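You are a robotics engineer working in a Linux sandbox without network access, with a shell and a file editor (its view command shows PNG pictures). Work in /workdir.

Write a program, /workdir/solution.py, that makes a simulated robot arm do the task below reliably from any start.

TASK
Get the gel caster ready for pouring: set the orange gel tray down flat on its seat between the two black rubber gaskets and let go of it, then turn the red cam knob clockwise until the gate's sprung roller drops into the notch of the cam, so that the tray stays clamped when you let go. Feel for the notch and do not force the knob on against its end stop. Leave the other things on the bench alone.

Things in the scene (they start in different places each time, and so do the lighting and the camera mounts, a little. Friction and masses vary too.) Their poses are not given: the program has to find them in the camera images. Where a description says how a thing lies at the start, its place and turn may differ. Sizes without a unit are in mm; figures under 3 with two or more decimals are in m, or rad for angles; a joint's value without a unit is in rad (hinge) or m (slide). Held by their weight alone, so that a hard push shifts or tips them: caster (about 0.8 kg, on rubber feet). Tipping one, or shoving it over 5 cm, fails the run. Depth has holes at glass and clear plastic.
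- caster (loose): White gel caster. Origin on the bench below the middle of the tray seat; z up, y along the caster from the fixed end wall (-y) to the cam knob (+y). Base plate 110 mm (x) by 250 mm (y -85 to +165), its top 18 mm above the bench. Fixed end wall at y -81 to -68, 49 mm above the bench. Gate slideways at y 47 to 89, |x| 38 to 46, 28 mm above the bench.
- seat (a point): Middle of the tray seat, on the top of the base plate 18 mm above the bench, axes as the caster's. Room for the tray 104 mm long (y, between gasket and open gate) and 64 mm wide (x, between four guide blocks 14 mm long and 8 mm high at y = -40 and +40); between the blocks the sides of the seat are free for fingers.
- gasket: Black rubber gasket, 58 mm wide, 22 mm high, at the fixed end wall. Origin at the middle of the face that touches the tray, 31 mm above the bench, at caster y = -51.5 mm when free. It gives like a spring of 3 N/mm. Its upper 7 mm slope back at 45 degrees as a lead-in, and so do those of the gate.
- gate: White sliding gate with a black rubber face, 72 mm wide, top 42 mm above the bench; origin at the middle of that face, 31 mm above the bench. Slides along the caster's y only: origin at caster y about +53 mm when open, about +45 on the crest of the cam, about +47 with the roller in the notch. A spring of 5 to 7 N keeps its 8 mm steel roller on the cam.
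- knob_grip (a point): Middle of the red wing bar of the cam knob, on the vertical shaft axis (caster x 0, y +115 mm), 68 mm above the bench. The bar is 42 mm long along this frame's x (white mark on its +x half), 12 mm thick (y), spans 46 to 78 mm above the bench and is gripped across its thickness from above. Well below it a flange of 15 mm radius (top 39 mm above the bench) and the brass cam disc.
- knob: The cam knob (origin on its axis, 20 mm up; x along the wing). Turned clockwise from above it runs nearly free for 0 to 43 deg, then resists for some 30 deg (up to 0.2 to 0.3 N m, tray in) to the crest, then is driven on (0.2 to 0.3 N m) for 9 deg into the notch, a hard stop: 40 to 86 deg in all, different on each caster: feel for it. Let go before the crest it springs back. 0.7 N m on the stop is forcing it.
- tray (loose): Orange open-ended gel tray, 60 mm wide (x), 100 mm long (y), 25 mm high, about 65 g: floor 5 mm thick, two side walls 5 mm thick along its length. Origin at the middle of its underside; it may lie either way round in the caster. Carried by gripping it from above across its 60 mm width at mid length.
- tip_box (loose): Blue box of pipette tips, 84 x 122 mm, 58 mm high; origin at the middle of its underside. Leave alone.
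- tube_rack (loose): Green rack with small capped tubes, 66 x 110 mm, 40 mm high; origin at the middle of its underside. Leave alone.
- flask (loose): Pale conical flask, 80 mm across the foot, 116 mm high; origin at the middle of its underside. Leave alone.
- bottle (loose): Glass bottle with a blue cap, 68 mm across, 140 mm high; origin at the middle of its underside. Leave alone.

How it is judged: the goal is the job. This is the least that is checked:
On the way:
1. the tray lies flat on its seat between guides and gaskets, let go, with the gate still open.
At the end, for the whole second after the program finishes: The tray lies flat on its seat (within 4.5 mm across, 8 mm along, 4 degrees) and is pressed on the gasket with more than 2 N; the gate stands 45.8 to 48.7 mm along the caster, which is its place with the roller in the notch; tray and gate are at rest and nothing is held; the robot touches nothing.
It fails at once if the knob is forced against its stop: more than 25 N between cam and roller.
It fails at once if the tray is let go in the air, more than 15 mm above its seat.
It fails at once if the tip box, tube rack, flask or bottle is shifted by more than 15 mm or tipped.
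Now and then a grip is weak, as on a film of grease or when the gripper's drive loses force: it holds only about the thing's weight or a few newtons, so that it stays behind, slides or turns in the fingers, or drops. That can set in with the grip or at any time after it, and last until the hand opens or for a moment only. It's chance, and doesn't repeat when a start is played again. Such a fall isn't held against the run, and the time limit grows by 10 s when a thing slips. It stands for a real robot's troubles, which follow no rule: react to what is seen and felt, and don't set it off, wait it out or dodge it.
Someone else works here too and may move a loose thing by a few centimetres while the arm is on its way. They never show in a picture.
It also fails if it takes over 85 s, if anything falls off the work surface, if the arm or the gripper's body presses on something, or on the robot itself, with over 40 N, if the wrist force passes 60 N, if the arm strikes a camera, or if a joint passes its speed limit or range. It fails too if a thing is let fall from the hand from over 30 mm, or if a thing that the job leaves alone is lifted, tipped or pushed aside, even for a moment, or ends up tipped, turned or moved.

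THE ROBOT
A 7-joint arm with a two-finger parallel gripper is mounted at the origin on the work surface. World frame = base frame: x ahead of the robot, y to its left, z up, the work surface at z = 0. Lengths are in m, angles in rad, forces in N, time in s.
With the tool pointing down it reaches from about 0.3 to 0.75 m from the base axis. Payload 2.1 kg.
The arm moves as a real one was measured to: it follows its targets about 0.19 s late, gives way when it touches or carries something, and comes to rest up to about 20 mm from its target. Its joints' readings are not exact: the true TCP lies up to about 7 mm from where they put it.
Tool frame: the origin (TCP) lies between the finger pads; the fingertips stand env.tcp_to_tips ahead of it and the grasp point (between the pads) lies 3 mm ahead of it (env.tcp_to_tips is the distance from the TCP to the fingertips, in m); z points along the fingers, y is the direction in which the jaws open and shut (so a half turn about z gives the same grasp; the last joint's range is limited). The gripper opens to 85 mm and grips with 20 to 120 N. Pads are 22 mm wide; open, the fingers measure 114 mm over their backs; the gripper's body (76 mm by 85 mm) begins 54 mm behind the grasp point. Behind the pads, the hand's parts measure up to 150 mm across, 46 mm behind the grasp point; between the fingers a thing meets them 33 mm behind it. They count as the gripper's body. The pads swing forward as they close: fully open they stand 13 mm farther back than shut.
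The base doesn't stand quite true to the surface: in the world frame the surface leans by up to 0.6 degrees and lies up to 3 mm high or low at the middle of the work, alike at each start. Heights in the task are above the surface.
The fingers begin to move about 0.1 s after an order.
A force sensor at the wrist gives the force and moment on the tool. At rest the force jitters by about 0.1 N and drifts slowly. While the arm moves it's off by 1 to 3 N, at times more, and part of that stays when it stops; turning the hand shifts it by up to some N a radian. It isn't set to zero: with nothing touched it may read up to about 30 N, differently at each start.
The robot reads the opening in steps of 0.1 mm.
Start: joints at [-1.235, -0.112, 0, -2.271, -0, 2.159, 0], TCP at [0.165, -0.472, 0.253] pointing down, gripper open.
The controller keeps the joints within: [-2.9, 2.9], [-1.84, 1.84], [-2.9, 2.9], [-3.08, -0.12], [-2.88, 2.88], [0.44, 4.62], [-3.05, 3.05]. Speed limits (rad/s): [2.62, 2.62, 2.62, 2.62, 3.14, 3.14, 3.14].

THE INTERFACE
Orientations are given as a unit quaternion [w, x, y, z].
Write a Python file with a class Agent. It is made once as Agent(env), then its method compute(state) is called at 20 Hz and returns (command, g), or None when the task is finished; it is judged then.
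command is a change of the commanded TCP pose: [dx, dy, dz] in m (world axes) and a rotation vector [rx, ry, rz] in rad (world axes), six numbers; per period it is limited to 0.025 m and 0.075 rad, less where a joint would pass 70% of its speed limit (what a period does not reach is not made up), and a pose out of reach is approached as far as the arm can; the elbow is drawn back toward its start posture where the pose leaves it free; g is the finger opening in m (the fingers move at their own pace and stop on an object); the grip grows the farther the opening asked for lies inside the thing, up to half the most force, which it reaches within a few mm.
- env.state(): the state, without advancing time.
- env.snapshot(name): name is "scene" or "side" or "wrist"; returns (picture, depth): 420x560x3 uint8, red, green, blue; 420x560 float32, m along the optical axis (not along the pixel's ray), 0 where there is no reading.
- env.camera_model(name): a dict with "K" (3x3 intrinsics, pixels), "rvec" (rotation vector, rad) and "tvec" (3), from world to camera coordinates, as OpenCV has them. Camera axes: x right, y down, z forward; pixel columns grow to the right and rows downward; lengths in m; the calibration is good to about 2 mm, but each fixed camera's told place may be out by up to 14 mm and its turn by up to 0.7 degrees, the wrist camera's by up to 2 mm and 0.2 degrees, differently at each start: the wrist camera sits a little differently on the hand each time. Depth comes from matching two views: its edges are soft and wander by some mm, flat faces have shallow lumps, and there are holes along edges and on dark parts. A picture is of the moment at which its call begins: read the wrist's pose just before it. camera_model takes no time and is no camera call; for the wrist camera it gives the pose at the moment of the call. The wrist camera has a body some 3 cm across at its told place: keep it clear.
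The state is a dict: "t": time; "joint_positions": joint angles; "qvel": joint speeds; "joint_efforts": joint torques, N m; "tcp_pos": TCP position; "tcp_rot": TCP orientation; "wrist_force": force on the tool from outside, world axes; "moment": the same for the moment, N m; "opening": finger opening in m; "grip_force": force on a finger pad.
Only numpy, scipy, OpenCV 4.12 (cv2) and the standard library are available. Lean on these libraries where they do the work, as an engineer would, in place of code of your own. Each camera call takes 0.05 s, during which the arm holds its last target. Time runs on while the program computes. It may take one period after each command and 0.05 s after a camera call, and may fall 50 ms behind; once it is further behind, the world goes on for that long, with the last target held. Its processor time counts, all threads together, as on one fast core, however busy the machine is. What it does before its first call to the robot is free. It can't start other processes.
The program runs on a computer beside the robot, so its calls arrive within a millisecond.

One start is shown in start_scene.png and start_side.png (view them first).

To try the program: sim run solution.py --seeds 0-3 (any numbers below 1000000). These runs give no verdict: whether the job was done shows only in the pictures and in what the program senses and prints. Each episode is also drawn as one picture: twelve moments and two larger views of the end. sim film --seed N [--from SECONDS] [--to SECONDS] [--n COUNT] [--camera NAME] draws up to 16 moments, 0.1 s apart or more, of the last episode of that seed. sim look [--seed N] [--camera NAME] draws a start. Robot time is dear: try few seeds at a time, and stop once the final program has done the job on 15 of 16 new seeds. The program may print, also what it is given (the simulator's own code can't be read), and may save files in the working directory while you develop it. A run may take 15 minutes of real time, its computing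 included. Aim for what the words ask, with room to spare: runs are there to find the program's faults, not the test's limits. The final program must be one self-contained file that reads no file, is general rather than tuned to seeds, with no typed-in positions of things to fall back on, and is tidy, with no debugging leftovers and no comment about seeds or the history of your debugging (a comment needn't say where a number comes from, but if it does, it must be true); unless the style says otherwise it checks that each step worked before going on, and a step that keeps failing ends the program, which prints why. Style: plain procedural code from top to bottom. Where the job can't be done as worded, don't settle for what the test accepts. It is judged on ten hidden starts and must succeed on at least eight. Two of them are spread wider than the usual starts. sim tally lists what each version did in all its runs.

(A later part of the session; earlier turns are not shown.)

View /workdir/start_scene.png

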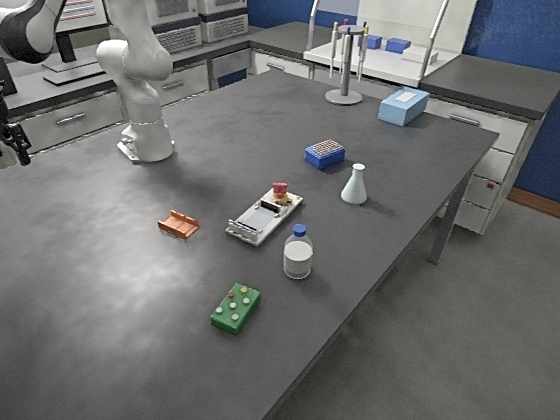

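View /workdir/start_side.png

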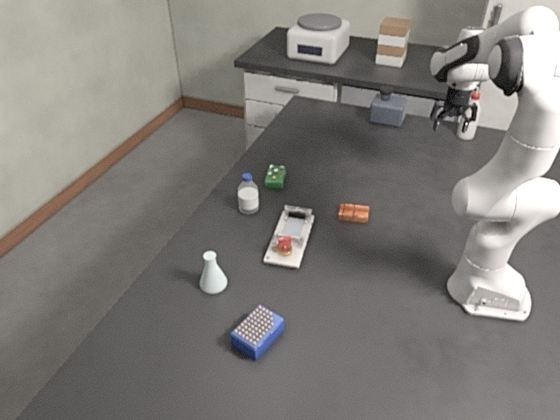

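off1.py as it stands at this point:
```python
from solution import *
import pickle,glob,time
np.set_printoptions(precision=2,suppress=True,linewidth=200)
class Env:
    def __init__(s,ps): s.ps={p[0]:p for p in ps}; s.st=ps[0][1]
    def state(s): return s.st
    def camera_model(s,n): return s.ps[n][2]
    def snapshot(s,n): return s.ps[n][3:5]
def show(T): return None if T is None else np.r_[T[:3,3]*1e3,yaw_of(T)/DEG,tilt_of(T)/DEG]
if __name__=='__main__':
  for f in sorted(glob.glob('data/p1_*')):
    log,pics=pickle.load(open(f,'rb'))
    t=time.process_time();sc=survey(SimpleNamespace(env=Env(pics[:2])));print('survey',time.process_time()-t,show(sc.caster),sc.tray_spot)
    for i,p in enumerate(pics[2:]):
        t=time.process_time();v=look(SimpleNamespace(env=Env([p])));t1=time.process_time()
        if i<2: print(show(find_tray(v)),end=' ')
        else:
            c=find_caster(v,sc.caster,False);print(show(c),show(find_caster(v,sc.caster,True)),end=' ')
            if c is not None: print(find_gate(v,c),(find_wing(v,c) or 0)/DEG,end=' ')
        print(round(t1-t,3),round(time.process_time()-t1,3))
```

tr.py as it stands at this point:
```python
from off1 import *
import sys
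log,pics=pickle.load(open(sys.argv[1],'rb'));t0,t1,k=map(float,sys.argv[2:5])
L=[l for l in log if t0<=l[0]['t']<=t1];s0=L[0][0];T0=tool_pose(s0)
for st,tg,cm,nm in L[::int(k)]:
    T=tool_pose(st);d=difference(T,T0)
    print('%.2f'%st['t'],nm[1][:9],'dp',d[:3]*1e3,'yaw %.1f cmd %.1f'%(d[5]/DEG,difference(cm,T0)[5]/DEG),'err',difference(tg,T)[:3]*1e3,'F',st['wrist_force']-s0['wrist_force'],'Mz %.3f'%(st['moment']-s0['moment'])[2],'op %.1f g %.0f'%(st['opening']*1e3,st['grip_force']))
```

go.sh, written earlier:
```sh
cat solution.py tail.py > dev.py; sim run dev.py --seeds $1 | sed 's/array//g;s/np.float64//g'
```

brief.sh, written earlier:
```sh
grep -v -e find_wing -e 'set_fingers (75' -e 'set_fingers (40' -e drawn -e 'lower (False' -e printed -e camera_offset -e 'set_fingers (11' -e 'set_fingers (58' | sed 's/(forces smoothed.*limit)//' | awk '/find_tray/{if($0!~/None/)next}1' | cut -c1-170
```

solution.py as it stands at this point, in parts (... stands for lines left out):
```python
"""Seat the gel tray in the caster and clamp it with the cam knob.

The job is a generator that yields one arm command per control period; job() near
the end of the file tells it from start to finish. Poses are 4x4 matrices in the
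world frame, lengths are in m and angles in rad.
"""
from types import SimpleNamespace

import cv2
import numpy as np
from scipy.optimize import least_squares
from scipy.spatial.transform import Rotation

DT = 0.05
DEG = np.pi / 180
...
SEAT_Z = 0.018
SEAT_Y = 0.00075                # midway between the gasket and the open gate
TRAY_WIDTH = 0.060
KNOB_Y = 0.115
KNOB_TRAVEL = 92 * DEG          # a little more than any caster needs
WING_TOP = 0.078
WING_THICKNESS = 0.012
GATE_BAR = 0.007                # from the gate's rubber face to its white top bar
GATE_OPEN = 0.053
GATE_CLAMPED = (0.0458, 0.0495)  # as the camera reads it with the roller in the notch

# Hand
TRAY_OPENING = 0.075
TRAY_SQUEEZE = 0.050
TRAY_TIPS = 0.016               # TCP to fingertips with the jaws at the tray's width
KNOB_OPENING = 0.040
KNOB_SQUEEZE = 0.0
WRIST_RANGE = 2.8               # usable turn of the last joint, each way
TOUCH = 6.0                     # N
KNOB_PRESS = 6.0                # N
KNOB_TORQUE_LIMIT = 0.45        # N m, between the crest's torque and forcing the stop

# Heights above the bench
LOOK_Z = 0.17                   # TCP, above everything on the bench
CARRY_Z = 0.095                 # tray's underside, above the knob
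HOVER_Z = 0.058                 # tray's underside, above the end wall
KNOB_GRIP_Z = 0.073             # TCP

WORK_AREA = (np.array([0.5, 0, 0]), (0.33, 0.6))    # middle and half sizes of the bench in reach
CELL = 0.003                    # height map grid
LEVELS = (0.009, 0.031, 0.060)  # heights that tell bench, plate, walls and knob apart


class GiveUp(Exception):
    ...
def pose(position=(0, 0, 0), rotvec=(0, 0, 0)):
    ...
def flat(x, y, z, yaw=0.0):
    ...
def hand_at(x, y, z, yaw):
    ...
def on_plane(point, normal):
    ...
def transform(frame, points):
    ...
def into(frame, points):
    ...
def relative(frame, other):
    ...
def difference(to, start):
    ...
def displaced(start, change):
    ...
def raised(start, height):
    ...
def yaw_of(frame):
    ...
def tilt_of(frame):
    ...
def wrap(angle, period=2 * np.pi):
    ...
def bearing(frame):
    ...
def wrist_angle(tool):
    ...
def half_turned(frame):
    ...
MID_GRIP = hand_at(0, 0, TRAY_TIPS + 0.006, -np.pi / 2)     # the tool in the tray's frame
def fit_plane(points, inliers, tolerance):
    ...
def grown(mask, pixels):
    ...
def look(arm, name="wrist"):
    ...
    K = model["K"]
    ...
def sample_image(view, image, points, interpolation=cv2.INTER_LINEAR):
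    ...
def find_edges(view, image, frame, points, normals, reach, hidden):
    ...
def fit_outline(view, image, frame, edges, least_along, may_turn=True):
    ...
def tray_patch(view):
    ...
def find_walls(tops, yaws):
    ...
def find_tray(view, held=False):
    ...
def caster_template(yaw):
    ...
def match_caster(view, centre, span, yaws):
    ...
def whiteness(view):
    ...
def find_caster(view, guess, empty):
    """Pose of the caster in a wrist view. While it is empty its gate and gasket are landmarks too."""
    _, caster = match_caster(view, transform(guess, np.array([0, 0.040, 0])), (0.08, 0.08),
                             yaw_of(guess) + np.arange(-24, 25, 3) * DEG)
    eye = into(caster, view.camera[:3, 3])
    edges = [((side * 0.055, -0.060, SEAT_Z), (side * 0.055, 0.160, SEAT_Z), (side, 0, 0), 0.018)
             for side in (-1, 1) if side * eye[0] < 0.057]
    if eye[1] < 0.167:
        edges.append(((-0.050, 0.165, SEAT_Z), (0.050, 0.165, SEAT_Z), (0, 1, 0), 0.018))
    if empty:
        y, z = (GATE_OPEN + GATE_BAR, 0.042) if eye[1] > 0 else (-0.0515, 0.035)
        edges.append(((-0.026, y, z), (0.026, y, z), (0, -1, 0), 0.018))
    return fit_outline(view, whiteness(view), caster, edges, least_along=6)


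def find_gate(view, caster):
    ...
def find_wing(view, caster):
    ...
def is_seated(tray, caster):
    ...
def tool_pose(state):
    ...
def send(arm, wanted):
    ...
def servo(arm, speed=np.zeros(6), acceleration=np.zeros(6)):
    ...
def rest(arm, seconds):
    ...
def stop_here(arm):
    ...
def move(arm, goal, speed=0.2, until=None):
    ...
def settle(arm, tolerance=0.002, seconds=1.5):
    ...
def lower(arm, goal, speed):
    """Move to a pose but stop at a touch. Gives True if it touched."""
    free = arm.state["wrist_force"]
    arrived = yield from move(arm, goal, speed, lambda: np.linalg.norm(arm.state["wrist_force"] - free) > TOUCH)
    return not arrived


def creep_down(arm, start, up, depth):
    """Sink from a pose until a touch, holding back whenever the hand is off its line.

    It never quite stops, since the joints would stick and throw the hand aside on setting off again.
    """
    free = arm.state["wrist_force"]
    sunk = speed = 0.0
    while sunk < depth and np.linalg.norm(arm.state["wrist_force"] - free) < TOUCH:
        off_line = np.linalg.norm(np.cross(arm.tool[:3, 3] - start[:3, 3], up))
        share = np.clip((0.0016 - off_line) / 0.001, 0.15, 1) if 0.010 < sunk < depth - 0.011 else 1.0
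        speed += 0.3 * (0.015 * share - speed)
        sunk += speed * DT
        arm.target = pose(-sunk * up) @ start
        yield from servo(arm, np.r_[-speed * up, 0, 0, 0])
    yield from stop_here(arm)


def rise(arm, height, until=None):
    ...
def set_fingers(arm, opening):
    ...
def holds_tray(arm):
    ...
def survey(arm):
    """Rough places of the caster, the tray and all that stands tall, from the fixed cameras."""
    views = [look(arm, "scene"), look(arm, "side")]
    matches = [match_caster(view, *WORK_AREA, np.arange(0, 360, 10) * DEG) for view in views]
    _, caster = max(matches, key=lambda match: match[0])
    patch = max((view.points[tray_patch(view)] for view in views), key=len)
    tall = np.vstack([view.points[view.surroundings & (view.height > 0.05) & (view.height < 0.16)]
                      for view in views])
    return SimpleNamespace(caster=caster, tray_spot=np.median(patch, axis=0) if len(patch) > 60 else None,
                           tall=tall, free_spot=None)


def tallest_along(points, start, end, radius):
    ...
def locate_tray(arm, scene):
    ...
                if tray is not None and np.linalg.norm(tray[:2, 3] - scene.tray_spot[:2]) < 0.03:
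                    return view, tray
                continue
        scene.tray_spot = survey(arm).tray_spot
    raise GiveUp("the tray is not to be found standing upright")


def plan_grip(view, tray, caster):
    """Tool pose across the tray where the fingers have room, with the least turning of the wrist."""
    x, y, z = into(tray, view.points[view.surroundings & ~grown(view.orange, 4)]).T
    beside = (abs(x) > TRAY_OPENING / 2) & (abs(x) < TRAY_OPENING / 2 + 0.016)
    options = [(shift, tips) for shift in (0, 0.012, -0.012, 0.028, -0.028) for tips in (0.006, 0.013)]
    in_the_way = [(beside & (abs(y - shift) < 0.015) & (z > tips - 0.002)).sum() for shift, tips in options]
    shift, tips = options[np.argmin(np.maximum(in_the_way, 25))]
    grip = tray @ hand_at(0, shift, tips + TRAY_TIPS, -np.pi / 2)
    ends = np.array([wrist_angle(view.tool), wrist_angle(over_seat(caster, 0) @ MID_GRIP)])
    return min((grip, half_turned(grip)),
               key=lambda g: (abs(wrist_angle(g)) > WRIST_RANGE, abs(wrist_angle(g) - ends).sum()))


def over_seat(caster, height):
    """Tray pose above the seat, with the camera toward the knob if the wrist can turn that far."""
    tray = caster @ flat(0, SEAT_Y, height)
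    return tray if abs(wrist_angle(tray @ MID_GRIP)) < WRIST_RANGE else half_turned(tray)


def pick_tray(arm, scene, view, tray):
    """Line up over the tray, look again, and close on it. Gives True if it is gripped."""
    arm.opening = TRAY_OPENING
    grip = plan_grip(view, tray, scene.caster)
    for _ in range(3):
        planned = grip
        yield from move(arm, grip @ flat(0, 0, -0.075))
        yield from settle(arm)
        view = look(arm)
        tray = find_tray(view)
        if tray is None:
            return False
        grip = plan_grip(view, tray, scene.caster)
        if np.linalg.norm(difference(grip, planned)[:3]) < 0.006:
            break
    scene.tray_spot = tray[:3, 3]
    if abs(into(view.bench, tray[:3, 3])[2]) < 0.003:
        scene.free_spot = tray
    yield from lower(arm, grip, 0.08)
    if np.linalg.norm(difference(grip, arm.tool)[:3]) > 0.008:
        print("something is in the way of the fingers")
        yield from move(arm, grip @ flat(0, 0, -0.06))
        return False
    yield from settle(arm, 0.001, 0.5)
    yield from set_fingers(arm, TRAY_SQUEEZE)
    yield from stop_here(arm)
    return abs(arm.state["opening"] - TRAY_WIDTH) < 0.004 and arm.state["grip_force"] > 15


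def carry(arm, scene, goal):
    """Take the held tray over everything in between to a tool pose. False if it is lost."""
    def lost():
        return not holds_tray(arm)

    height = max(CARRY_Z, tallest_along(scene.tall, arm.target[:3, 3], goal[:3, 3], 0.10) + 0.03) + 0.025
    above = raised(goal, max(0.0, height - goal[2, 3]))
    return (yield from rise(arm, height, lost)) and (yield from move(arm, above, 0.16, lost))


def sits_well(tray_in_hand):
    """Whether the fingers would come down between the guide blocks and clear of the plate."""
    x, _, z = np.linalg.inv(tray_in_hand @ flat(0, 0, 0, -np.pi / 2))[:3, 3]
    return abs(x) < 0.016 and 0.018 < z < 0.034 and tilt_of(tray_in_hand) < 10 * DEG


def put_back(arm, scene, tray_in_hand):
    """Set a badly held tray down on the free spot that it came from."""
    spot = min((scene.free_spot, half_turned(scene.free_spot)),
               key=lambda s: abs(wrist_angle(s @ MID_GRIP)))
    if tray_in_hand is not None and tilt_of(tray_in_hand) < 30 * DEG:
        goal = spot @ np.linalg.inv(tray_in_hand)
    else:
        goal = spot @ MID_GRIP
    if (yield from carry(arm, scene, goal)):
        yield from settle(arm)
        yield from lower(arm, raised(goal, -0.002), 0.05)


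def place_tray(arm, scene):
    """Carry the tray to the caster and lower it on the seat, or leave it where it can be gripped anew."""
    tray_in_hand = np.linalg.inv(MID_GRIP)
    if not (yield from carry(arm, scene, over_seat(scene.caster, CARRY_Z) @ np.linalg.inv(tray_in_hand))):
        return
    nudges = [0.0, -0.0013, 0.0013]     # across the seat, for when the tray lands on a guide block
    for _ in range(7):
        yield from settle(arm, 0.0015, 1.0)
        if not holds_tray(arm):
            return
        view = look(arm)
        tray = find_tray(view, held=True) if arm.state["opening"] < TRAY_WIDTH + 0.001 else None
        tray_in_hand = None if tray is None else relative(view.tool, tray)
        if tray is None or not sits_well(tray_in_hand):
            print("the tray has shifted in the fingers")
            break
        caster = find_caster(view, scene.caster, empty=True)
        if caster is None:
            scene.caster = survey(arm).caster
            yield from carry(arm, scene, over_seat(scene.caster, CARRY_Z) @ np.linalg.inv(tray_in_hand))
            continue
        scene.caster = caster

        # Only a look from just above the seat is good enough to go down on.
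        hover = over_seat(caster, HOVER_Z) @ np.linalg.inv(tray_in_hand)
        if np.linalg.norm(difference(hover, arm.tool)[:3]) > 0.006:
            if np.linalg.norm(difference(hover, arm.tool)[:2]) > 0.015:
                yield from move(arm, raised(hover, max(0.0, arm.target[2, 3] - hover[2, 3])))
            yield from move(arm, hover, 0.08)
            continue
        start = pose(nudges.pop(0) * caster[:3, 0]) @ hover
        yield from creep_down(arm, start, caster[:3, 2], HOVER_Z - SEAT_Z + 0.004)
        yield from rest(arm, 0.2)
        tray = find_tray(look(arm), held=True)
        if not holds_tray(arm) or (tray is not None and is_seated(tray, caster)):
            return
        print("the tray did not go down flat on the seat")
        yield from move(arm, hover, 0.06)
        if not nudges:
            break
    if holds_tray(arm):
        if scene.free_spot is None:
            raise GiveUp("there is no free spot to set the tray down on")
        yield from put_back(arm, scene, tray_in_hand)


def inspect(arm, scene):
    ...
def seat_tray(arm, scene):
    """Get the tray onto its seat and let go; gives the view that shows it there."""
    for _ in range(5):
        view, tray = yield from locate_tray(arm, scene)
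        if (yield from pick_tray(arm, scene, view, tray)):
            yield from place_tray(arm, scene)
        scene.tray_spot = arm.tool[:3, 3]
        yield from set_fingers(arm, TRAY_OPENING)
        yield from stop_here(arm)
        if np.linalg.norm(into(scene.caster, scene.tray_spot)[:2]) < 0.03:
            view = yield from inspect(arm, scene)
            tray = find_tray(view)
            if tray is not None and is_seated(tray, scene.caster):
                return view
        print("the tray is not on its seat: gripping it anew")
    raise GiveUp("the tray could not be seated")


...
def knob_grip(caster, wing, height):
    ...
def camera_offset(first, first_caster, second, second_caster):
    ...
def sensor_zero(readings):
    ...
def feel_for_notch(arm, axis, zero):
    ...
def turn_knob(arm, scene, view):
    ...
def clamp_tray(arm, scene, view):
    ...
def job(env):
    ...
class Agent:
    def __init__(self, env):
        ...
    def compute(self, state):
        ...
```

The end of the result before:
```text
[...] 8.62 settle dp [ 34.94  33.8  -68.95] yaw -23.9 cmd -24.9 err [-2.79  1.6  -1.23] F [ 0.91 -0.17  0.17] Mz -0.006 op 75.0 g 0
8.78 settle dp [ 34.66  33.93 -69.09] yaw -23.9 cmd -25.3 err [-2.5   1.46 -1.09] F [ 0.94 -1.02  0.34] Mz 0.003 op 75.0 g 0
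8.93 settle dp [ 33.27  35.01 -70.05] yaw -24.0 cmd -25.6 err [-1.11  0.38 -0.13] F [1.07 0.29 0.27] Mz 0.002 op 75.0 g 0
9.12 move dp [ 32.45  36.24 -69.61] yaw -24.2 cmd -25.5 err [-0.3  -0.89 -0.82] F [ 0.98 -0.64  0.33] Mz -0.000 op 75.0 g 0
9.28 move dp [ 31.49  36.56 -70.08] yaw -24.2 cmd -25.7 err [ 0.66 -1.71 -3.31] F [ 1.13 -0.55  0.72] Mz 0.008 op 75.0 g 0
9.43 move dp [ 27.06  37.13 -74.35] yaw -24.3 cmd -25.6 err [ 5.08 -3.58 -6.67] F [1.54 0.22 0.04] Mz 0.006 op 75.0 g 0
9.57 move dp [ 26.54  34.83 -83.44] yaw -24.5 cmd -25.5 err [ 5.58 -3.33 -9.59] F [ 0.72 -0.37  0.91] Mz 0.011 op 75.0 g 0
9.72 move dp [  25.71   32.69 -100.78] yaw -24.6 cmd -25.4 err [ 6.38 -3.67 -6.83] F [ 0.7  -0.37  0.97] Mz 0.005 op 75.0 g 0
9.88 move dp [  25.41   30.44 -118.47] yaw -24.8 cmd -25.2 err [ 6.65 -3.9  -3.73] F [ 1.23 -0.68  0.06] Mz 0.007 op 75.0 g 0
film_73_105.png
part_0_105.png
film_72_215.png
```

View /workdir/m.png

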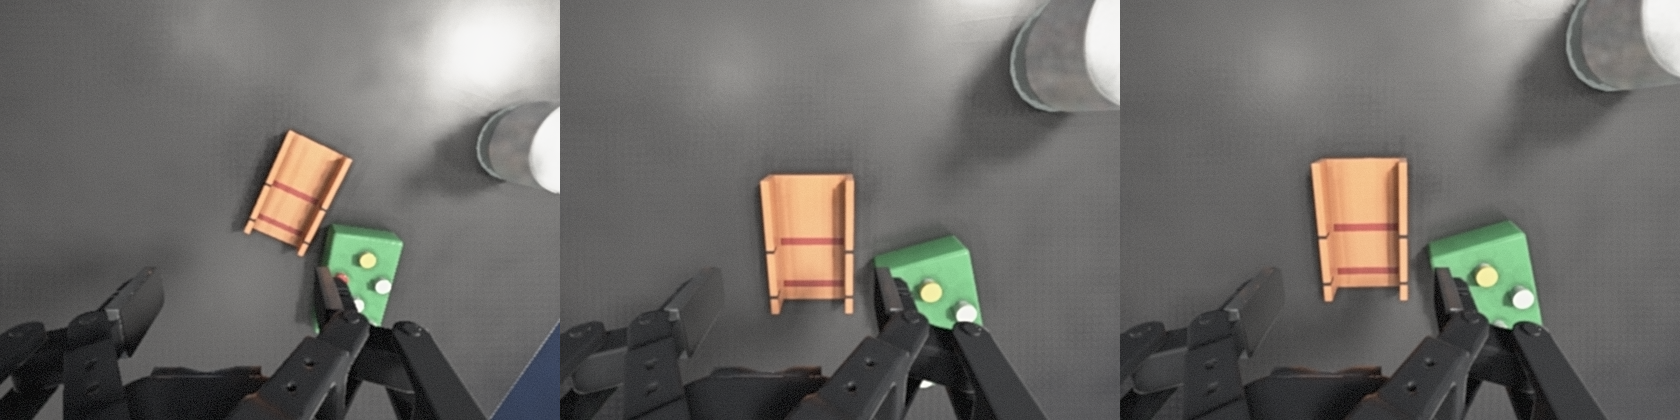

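```bash
cd /workdir; python3 - <<'E'
from off1 import *
p=pickle.load(open('data/r_202840.pkl','rb'))[1]
for i in(3,6):
  v=look(SimpleNamespace(env=Env([p[i]])));print(p[i][1]['opening'])
  sm=cv2.morphologyEx(v.depth,cv2.MORPH_GRADIENT,np.ones((3,3)))<.004
  L=into(v.tool,v.points[(v.depth>0)&sm&~v.orange])*1e3
  L=L[(L[:,2]<24)&(abs(L[:,0])<45)]
  for z in range(20,-65,-6):
    k=L[abs(L[:,2]-z)<3]
    if len(k)>10: print(z,len(k),'y',np.percentile(k[:,1],(.5,99.5)),'x',np.percentile(k[:,0],(.5,99.5)))
T=None
for i in(2,3,4,5):
  v=look(SimpleNamespace(env=Env([p[i]])));T=find_tray(v)
  L=into(T,v.points[v.surroundings&~grown(v.orange,4)])*1e3;L=L[(L[:,2]>5)&(L[:,0]>37)&(L[:,0]<110)]
  print(i,[(y,L[abs(L[:,1]-y)<5][:,0].min().round().item(),L[abs(L[:,1]-y)<5][:,2].max().round().item()) for y in range(-60,30,10) if (abs(L[:,1]-y)<5).any()])
E
python3 tr.py data/r_202840.pkl 9.1 13 2 | cut -c1-150
```

```text
0.075
8 163 y [-44.46  39.57] x [-10.26   8.87]
2 411 y [-51.72  40.5 ] x [-10.4   10.24]
-4 471 y [-52.26  40.06] x [-10.54  10.38]
-10 599 y [-52.75  40.58] x [-10.64  10.27]
-16 683 y [-52.4   46.99] x [-10.53  10.72]
-22 741 y [-47.39  41.66] x [-10.48  10.85]
-28 913 y [-52.92  42.13] x [-12.04  11.24]
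-34 1223 y [-65.03  60.59] x [-12.86  -5.46]
-40 4393 y [-69.89  64.72] x [-12.81  10.93]
-46 4101 y [-70.3   65.48] x [-11.67  11.46]
-52 3535 y [-70.65  61.88] x [-16.56  11.19]
-58 5361 y [-70.54  33.01] x [-16.53   5.38]
-64 5926 y [-70.46  28.78] x [-16.66  -3.98]
0.05868
20 236 y [-25.32  18.82] x [-4.77 36.34]
14 1305 y [-25.4   20.69] x [-5.02 36.05]
8 51 y [-42.39 -34.29] x [-10.52  -5.72]
2 133 y [-44.53  38.84] x [-10.5   -5.55]
-4 296 y [-44.1   38.55] x [-10.49  33.71]
-10 576 y [-44.71  38.91] x [-10.46   9.03]
-16 524 y [-44.13  34.44] x [-10.54   9.35]
-22 768 y [-37.79  33.42] x [-10.96  10.43]
-28 850 y [-56.85  51.05] x [-12.78   6.75]
-34 2211 y [-62.41  56.2 ] x [-12.82   8.52]
-40 3957 y [-62.85  58.14] x [-12.4  10.7]
-46 2105 y [-64.35  59.17] x [-16.34  11.36]
-52 3587 y [-65.31  57.42] x [-16.61  11.66]
-58 5156 y [-66.07  51.1 ] x [-16.61   5.32]
-64 4732 y [-67.3   48.93] x [-16.64  -2.28]
2 [(-60, 96.0, 30.0), (-50, 55.0, 40.0), (-40, 52.0, 40.0), (-30, 48.0, 40.0), (-20, 46.0, 40.0), (-10, 46.0, 31.0), (0, 76.0, 31.0)]
3 [(-50, 90.0, 33.0), (-40, 82.0, 40.0), (-30, 78.0, 40.0), (-20, 49.0, 40.0), (-10, 49.0, 31.0), (0, 78.0, 31.0)]
4 [(-60, 94.0, 31.0), (-50, 84.0, 40.0), (-40, 81.0, 41.0), (-30, 49.0, 40.0), (-20, 47.0, 40.0), (-10, 48.0, 31.0), (0, 79.0, 31.0)]
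5 [(-50, 94.0, 31.0), (-40, 87.0, 40.0), (-30, 80.0, 40.0), (-20, 75.0, 40.0), (-10, 50.0, 31.0), (0, 74.0, 31.0)]
9.12 move dp [0. 0. 0.] yaw 0.0 cmd -1.4 err [-0.3  -0.89 -0.82] F [0. 0. 0.] Mz 0.000 op 75.0 g 0
9.22 move dp [-0.38  0.14  0.08] yaw -0.0 cmd -1.5 err [ 0.08 -1.29 -2.4 ] F [-0.24 -0.12  0.01] Mz 0.001 op 75.0 g 0
9.32 move dp [-2.06  0.59 -1.49] yaw -0.1 cmd -1.5 err [ 1.76 -2.32 -4.28] F [0.23 0.1  0.28] Mz 0.004 op 75.0 g 0
9.43 move dp [-5.39  0.89 -4.74] yaw -0.2 cmd -1.5 err [ 5.08 -3.58 -6.67] F [ 0.56  0.86 -0.29] Mz 0.007 op 75.0 g 0
9.53 move dp [-6.36 -0.37 -9.93] yaw -0.3 cmd -1.4 err [ 6.02 -3.62 -9.09] F [-0.45 -0.06  0.37] Mz 0.003 op 75.0 g 0
9.62 move dp [ -5.69  -2.36 -18.81] yaw -0.4 cmd -1.3 err [ 5.34 -3.18 -9.3 ] F [-0.24 -0.06 -0.27] Mz -0.019 op 75.0 g 0
9.72 move dp [ -6.75  -3.55 -31.17] yaw -0.5 cmd -1.2 err [ 6.38 -3.67 -6.83] F [-0.27  0.28  0.63] Mz 0.005 op 75.0 g 0
9.82 move dp [ -7.26  -4.9  -43.51] yaw -0.6 cmd -1.1 err [ 6.87 -4.01 -4.38] F [-0.38  0.3   0.05] Mz 0.004 op 75.0 g 0
9.93 move dp [ -6.98  -6.65 -53.64] yaw -0.7 cmd -0.9 err [ 6.57 -3.8  -3.35] F [-0.62 -0.65 -1.  ] Mz -0.002 op 75.0 g 0
10.03 move dp [ -7.57  -7.98 -61.75] yaw -0.8 cmd -0.7 err [ 7.14 -3.77 -2.85] F [ 0.04  0.25 -0.76] Mz -0.022 op 75.0 g 0
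10.12 move dp [ -7.28  -9.57 -67.98] yaw -0.9 cmd -0.4 err [ 6.85 -3.14 -2.24] F [-0.67 -0.01 -0.28] Mz -0.008 op 75.0 g 0
10.22 move dp [ -5.87 -11.29 -72.59] yaw -1.0 cmd -0.2 err [ 5.44 -2.01 -1.1 ] F [-0.13  0.37 -0.08] Mz -0.001 op 75.0 g 0
10.32 move dp [ -5.48 -12.33 -75.59] yaw -0.8 cmd -0.2 err [ 5.03 -1.23  0.41] F [-0.18  0.26 -0.03] Mz -0.012 op 75.0 g 0
10.43 move dp [ -4.94 -13.08 -76.26] yaw -0.7 cmd -0.1 err [ 4.5  -0.52  0.83] F [-0.39  0.57 -0.6 ] Mz -0.013 op 75.0 g 0
10.53 settle dp [ -3.4  -13.84 -75.04] yaw -0.6 cmd 0.1 err [ 2.95  0.25 -0.39] F [-0.37 -0.07  0.25] Mz -0.014 op 75.0 g 0
10.62 settle dp [ -2.26 -14.31 -74.24] yaw -0.5 cmd 0.1 err [ 1.81  0.71 -1.19] F [-0.58  0.15 -0.2 ] Mz -0.021 op 75.0 g 0
10.72 settle dp [ -2.15 -14.35 -74.94] yaw -0.4 cmd 0.1 err [ 1.71  0.75 -0.49] F [-0.87  0.56  0.01] Mz -0.043 op 75.0 g 0
10.82 settle dp [ -1.86 -14.38 -75.99] yaw -0.3 cmd 0.2 err [1.42 0.78 0.56] F [ 0.04  0.2  -0.75] Mz -0.003 op 75.0 g 0
10.93 settle dp [ -0.68 -14.79 -76.23] yaw -0.3 cmd 0.2 err [0.24 1.19 0.8 ] F [-0.29 -0.08 -0.11] Mz 0.006 op 75.0 g 0
11.03 set_finge dp [  0.5  -15.17 -75.94] yaw -0.3 cmd 0.2 err [-0.94  1.58  0.51] F [-0.42  0.3  -0.17] Mz 0.028 op 75.0 g 0
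11.12 set_finge dp [  0.65 -15.07 -75.94] yaw -0.3 cmd 0.2 err [-1.09  1.48  0.51] F [-0.23  0.12 -0.12] Mz -0.004 op 69.2 g 0
11.22 set_finge dp [  1.59 -15.32 -74.55] yaw -0.3 cmd 0.2 err [-2.03  1.73 -0.88] F [-1.14  1.01  0.32] Mz -0.011 op 58.7 g 69
11.32 pick_tray dp [  2.62 -15.62 -73.86] yaw -0.3 cmd 0.2 err [0. 0. 0.] F [-0.36  0.69 -0.95] Mz 0.000 op 58.7 g 69
11.43 move dp [  1.97 -15.37 -75.35] yaw -0.3 cmd 0.2 err [ 0.65 -0.25  2.42] F [-0.74  0.54  0.82] Mz 0.003 op 58.7 g 69
11.53 move dp [  3.39 -15.89 -74.24] yaw -0.3 cmd 0.2 err [-0.78  0.27  6.55] F [-0.82  0.11 -1.5 ] Mz 0.003 op 58.7 g 69
11.62 move dp [  7.66 -17.52 -69.11] yaw -0.3 cmd 0.2 err [-5.05  1.9  12.42] F [-0.46  0.36 -2.77] Mz -0.000 op 58.7 g 70
11.72 move dp [  9.85 -18.45 -56.62] yaw -0.3 cmd 0.2 err [-7.24  2.83 15.73] F [-0.91  0.34 -3.02] Mz 0.009 op 58.7 g 69
11.82 move dp [  9.91 -18.66 -35.13] yaw -0.3 cmd 0.2 err [-7.29  3.04 12.37] F [-0.25  1.41 -2.04] Mz -0.005 op 58.7 g 69
11.93 move dp [ 11.13 -19.16  -9.75] yaw -0.3 cmd 0.3 err [-8.51  3.54  4.32] F [ 0.6  -0.18 -0.  ] Mz -0.004 op 58.7 g 69
12.03 move dp [ 11.03 -19.12   9.8 ] yaw -0.3 cmd 0.3 err [-8.41  3.5  -1.59] F [ 0.62  0.53 -0.03] Mz -0.003 op 58.7 g 69
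12.12 move dp [  8.96 -18.33  18.48] yaw -0.3 cmd 0.3 err [-6.35  2.71 -2.16] F [-0.31  0.08  0.19] Mz 0.009 op 58.7 g 69
12.22 move dp [  7.98 -17.63  18.76] yaw -0.3 cmd 0.3 err [-5.37  2.01  0.29] F [-0.24 -0.12 -0.74] Mz 0.008 op 58.7 g 69
12.32 move dp [  6.29 -16.66  16.83] yaw -0.2 cmd 0.3 err [-3.68  1.06  2.35] F [ 0.02 -0.03 -0.88] Mz 0.020 op 58.7 g 69
12.43 move dp [  5.67 -16.22  16.11] yaw -0.2 cmd 0.4 err [-3.14  1.26  3.06] F [ 0.22  0.29 -1.1 ] Mz 0.013 op 58.7 g 69
12.53 move dp [  6.02 -15.55  16.4 ] yaw -0.2 cmd 0.5 err [-3.8   2.77  2.78] F [ 0.01 -0.27 -1.26] Mz 0.005 op 58.7 g 69
12.62 move dp [  6.32 -12.52  16.41] yaw 0.0 cmd 0.5 err [-4.71  4.18  2.77] F [-0.61 -0.85 -1.16] Mz 0.010 op 58.7 g 69
12.72 move dp [ 5.06 -5.61 16.1 ] yaw 0.5 cmd 0.3 err [-4.43  4.42  3.08] F [-0.59  0.05 -0.97] Mz -0.005 op 58.7 g 69
12.82 move dp [ 2.57  5.13 16.42] yaw 1.1 cmd -0.0 err [-3.33  3.79  2.76] F [-0.4  -1.06 -1.01] Mz 0.021 op 58.7 g 69
12.93 move dp [-0.14 19.09 17.92] yaw 1.2 cmd 0.5 err [-2.44  2.91  1.25] F [ 0.37 -0.75 -0.18] Mz 0.003 op 58.7 g 69
```

```bash
cd /workdir; cp solution.py sol_v17.py; cat > e9.py <<'E'
exec(open('ed.py').read())
between("def creep_down","def rise(",'''def creep(arm, start, travel, pace, slack, watch=(0.0, 1.0)):
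    """Go along a straight line until its end or a touch. Gives True if it touched.

    Between the distances in `watch` it holds back as the hand strays toward `slack` off the line.
    It never quite stops, since the joints would stick and throw the hand aside on setting off again.
    """
    free = arm.state["wrist_force"]
    length = np.linalg.norm(travel)
    direction = travel / length
    gone = speed = 0.0
    while gone < length:
        off_line = np.linalg.norm(np.cross(arm.tool[:3, 3] - start[:3, 3], direction))
        share = np.clip(1.6 * (1 - off_line / slack), 0.15, 1) if watch[0] <= gone < watch[1] else 1.0
        speed += 0.3 * (min(pace * share, 0.005 + 2.5 * (length - gone)) - speed)
        gone += speed * DT
        arm.target = pose(gone * direction) @ start
        yield from servo(arm, np.r_[speed * direction, 0, 0, 0])
        if np.linalg.norm(arm.state["wrist_force"] - free) > TOUCH:
            yield from stop_here(arm)
            return True
    return False


def lift_clear(arm):
    """Draw the fingers straight up from between the tray and its neighbours."""
    yield from stop_here(arm)
    gain = CLEAR_Z - arm.target[2, 3]
    if gain > 0.002:
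        yield from creep(arm, arm.target, np.array([0, 0, gain]), 0.03, 0.004)


''')
rep("""        yield from creep_down(arm, start, caster[:3, 2], HOVER_Z - SEAT_Z + 0.004)
""","""        yield from creep(arm, start, (SEAT_Z - 0.004 - HOVER_Z) * caster[:3, 2], 0.015, 0.0016, (0.010, 0.033))
""")
rep("KNOB_GRIP_Z =","CLEAR_Z = 0.072                 # TCP, fingertips above the seated tray and the tube rack\nKNOB_GRIP_Z =")
rep("TRAY_SQUEEZE = 0.050","TRAY_OPENING_TIGHT = 0.068\nTRAY_SQUEEZE = 0.050")
between("def plan_grip","def over_seat",'''def neighbours(view, tray):
    """Points of whatever stands near the tray."""
    points = view.points[view.surroundings & ~grown(view.orange, 4) & (view.height > 0.004)]
    return points[np.linalg.norm(points - tray[:3, 3], axis=1) < 0.13]


def finger_room(points, shift, tips, opening):
    """Gap from the fingers, coming straight down, to points in the tray's frame; negative if they overlap."""
    x, y, z = points[(abs(points[:, 0]) > 0.038) & (points[:, 2] > tips - 0.002)].T
    knuckle = z > tips + 0.038
    across = abs(x) - opening / 2 - np.where(knuckle, 0.033, 0.0145)
    along = abs(y - shift) - np.where(knuckle, 0.017, 0.011)
    gaps = np.sort(np.maximum(across, along))
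    return gaps[15] if len(gaps) > 15 else np.inf


def plan_grip(view, tray, obstacles, caster):
    """Tool pose and opening across the tray: as near its middle as leaves the fingers room."""
    points = into(tray, obstacles)

    def merit(option):
        shift, tips, opening = option
        drawbacks = 0.15 * abs(shift) + 0.2 * tips - 0.3 * opening
        return min(finger_room(points, *option), 0.012) - drawbacks

    shift, tips, opening = max(product((0, 0.009, -0.009, 0.018, -0.018), (0.006, 0.013),
                                       (TRAY_OPENING, TRAY_OPENING_TIGHT)), key=merit)
    grip = tray @ hand_at(0, shift, tips + TRAY_TIPS, -np.pi / 2)
    ends = np.array([wrist_angle(view.tool), wrist_angle(over_seat(caster, 0) @ MID_GRIP)])
    grip = min((grip, half_turned(grip)),
               key=lambda g: (abs(wrist_angle(g)) > WRIST_RANGE, abs(wrist_angle(g) - ends).sum()))
    return grip, opening


''')
rep("from types import","from itertools import product\nfrom types import")
between("def pick_tray","def carry",'''def pick_tray(arm, scene, view, tray):
    """Line up over the tray, look again, close on it and lift it. Gives True if it is gripped."""
    back_off = flat(0, 0, -0.07)
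    obstacles = neighbours(view, tray)      # gathered over all looks, as the fingers hide some in each
    grip, scene.opening = plan_grip(view, tray, obstacles, scene.caster)
    for _ in range(3):
        planned, arm.opening = grip, scene.opening
        yield from move(arm, grip @ back_off)
        yield from settle(arm)
        view = look(arm)
        tray = find_tray(view)
        if tray is None:
            return False
        obstacles = np.vstack([obstacles, neighbours(view, tray)])
        grip, scene.opening = plan_grip(view, tray, obstacles, scene.caster)
        if np.linalg.norm(difference(grip, planned)[:3]) < 0.006:
            break
    else:
        return False
    if abs(into(view.bench, tray[:3, 3])[2]) < 0.003:
        scene.free_spot = tray
    arm.opening = scene.opening
    yield from creep(arm, grip @ back_off, 0.07 * grip[:3, 2], 0.035, 0.004, (0.015, 1.0))
    if np.linalg.norm(difference(grip, arm.tool)[:3]) > 0.008:
        print("something is in the way of the fingers")
        return False
    yield from settle(arm, 0.001, 0.5)
    yield from set_fingers(arm, TRAY_SQUEEZE)
    if abs(arm.state["opening"] - TRAY_WIDTH) > 0.004 or arm.state["grip_force"] < 15:
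        print("the grip on the tray is poor")
        return False
    yield from lift_clear(arm)
    return holds_tray(arm)


''')
rep("abs(x) < 0.016 and 0.018","abs(x) < 0.0215 and 0.018")
between("    spot = min((scene.free_spot","def place_tray",'''    if tray_in_hand is not None and tilt_of(tray_in_hand) < 30 * DEG:
        goal = scene.free_spot @ np.linalg.inv(tray_in_hand)
    else:
        goal = scene.free_spot @ MID_GRIP
    if (yield from carry(arm, scene, goal)):
        yield from settle(arm)
        yield from creep(arm, arm.target, goal[:3, 3] - arm.target[:3, 3] - (0, 0, 0.002), 0.035, 0.004)


''')
rep("""        yield from set_fingers(arm, TRAY_OPENING)
        yield from stop_here(arm)
""","""        yield from set_fingers(arm, scene.opening)
        yield from lift_clear(arm)
""")
rep("tall=tall, free_spot=None)","tall=tall, free_spot=None, opening=TRAY_OPENING)")
rep("caster, edges, least_along=6)","caster, edges, least_along=0 if empty else 6)")
rep('''    """Pose of the caster in a wrist view. While it is empty its gate and gasket are landmarks too."""''',
'''    """Pose of the caster in a wrist view. While it is empty its gate and gasket are landmarks too.

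    Should the held tray hide them, the height map places it well enough for the gaskets' lead-ins.
    """''')
save()
E
python3 e9.py; cat >> tail.py <<'E'
_wrapf('plan_grip',lambda r,v,t,o,c:(relative(t,r[0])[:3,3]*1e3,r[1],round(1e3*min(1,finger_room(into(t,o),relative(t,r[0])[1,3],relative(t,r[0])[2,3]-TRAY_TIPS,r[1])),1)))
_creep=creep
def creep(arm,start,travel,*a):
    n=len(_L.log);t=_L.t;r=yield from _creep(arm,start,travel,*a);d=travel/np.linalg.norm(travel)
    off=np.array([np.linalg.norm(np.cross(l[0]['tcp_pos']-start[:3,3],d)) for l in _L.log[n:]])*1e3
    print('%5.1f creep'%_L.t,r,round(_L.t-t,1),'s off max %.1f, 2nd half %.1f'%(off.max(),off[len(off)//2:].max()));return r
E
sh go.sh 105,203,2 | sh brief.sh; sim tally | tail -2 | cut -c1-200
```

```text
seed 105: ran (45.18 s, 1.33 s of it while the program computed)
  peaks : {'wrist_N': 8.31, 'joint_speed': 0.33}; upsets: ['tray was moved 29 mm at 2.8 s']
      5.2 #2 plan_grip (([ 0., 18., 22.]), 0.075, (15.8))
      6.9 #3 plan_grip (([ 0., 18., 22.]), 0.075, (15.3))
      9.2 creep False 2.3 s off max 4.4, 2nd half 1.1
     12.7 creep False 3.0 s off max 6.4, 2nd half 3.5
     15.8 #4 find_caster [582.8  86.7   2.5   0.8   0.6]
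     18.5 #5 find_caster [583.4  87.6   2.9   0.9   0.5]
     21.8 creep True 3.3 s off max 2.6, 2nd half 0.6
     22.0 #6 is_seated (np.True_, ([ 0.2,  1.7, 18.3, -0. ,  0. ]))
     24.9 creep False 2.5 s off max 6.7, 2nd half 3.9
     26.4 #7 find_caster [583.6  86.4   3.2   0.9   0.6]
     26.4 #7 is_seated (np.True_, ([-1. ,  0.1, 18.4, -0.7,  0.1]))
     30.9 #8 find_caster [581.3  89.4   4.2   0.9   0.8]
     33.4 set_fingers (10.9, 59.7)
     40.8 feel_for_notch True
     43.7 #9 find_caster [583.6  86.5   3.2   0.8   0.5]
     43.7 #9 find_gate 47.2
    the gate stands at 47.2 mm
     43.7 #9 is_seated (np.True_, ([-0.1, -2.7, 18.4, -0. ,  0.1]))
    done: the tray is seated and clamped
    data/r_204754.pkl
seed 203: ran (43.64 s, 1.39 s of it while the program computed)
  peaks : {'wrist_N': 7.43, 'joint_speed': 0.44}; upsets: ['tray was moved 23 mm at 3.1 s']
      4.9 #2 plan_grip (([-0.,  0., 22.]), 0.075, (60.9))
      6.3 #3 plan_grip (([-0.,  0., 22.]), 0.075, (60.1))
      9.1 creep False 2.7 s off max 5.3, 2nd half 1.6
     12.6 creep False 3.1 s off max 6.4, 2nd half 3.5
     15.9 #4 find_caster [600.4 -24.    0.2 -10.8   0.4]
     18.0 #5 find_caster [601.1 -23.2   0.4 -10.8   0.4]
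     21.4 creep True 3.4 s off max 3.2, 2nd half 0.6
     21.6 #6 is_seated (np.True_, ([ 0.8,  1.1, 18.4, -0. ,  0.1]))
     24.6 creep False 2.6 s off max 6.4, 2nd half 3.4
     26.3 #7 find_caster [601.4 -24.5   0.6 -10.4   0.5]
     26.3 #7 is_seated (np.True_, ([ 0.3,  0.4, 18.4, -0.2,  0.1]))
     30.3 #8 find_caster [602.4 -21.6   1.8 -10.4   0.8]
     38.7 feel_for_notch True
     42.2 #9 find_caster [601.4 -24.4   0.7 -10.4   0.4]
     42.2 #9 find_gate 47.3
    the gate stands at 47.3 mm
     42.2 #9 is_seated (np.True_, ([ 0.6,  1.7, 18.5,  0. ,  0.1]))
    done: the tray is seated and clamped
    data/r_204739.pkl
seed 2: ran (44.39 s, 1.04 s of it while the program computed)
  peaks : {'wrist_N': 8.07, 'joint_speed': 0.33}; upsets: ['tray was moved 19 mm at 2.5 s']
      4.5 #2 plan_grip (([ 0., -0., 22.]), 0.075, (33.6))
      6.4 #3 plan_grip (([ 0., -0., 22.]), 0.075, (28.5))
      8.8 creep False 2.4 s off max 1.9, 2nd half 0.9
     12.4 creep False 3.2 s off max 6.5, 2nd half 3.6
     15.8 #4 find_caster [554.  -24.8   2.7 -15.9   0.6]
     18.4 #5 find_caster [554.3 -24.1   2.4 -15.9   0.5]
     21.8 creep True 3.5 s off max 3.0, 2nd half 0.5
     22.0 #6 is_seated (np.True_, ([ 0.9,  0.8, 18. ,  0. ,  0.1]))
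     25.1 creep False 2.6 s off max 6.5, 2nd half 3.9
     26.6 #7 find_caster [555.4 -25.9   3.2 -16.    0.6]
     26.6 #7 is_seated (np.True_, ([-0.7,  0.4, 18.3,  0.1,  0. ]))
     30.8 #8 find_caster [556.2 -21.1   3.9 -16.    0.6]
     33.5 set_fingers (10.9, 59.8)
     39.6 feel_for_notch True
     42.9 #9 find_caster [555.4 -26.3   3.2 -16.1   0.5]
     42.9 #9 find_gate 47.8
    the gate stands at 47.8 mm
     42.9 #9 is_seated (np.True_, ([-0.4, -1.6, 18.4,  0.1,  0. ]))
    done: the tray is seated and clamped
    data/r_204750.pkl
3 run
version 18, dev.py: 3 runs, on seeds 2,105,203; peak wrist force 8 N, highest fall 0 mm, largest shift of a thing to be left alone 0 mm
The program as it stands hasn't run.
```

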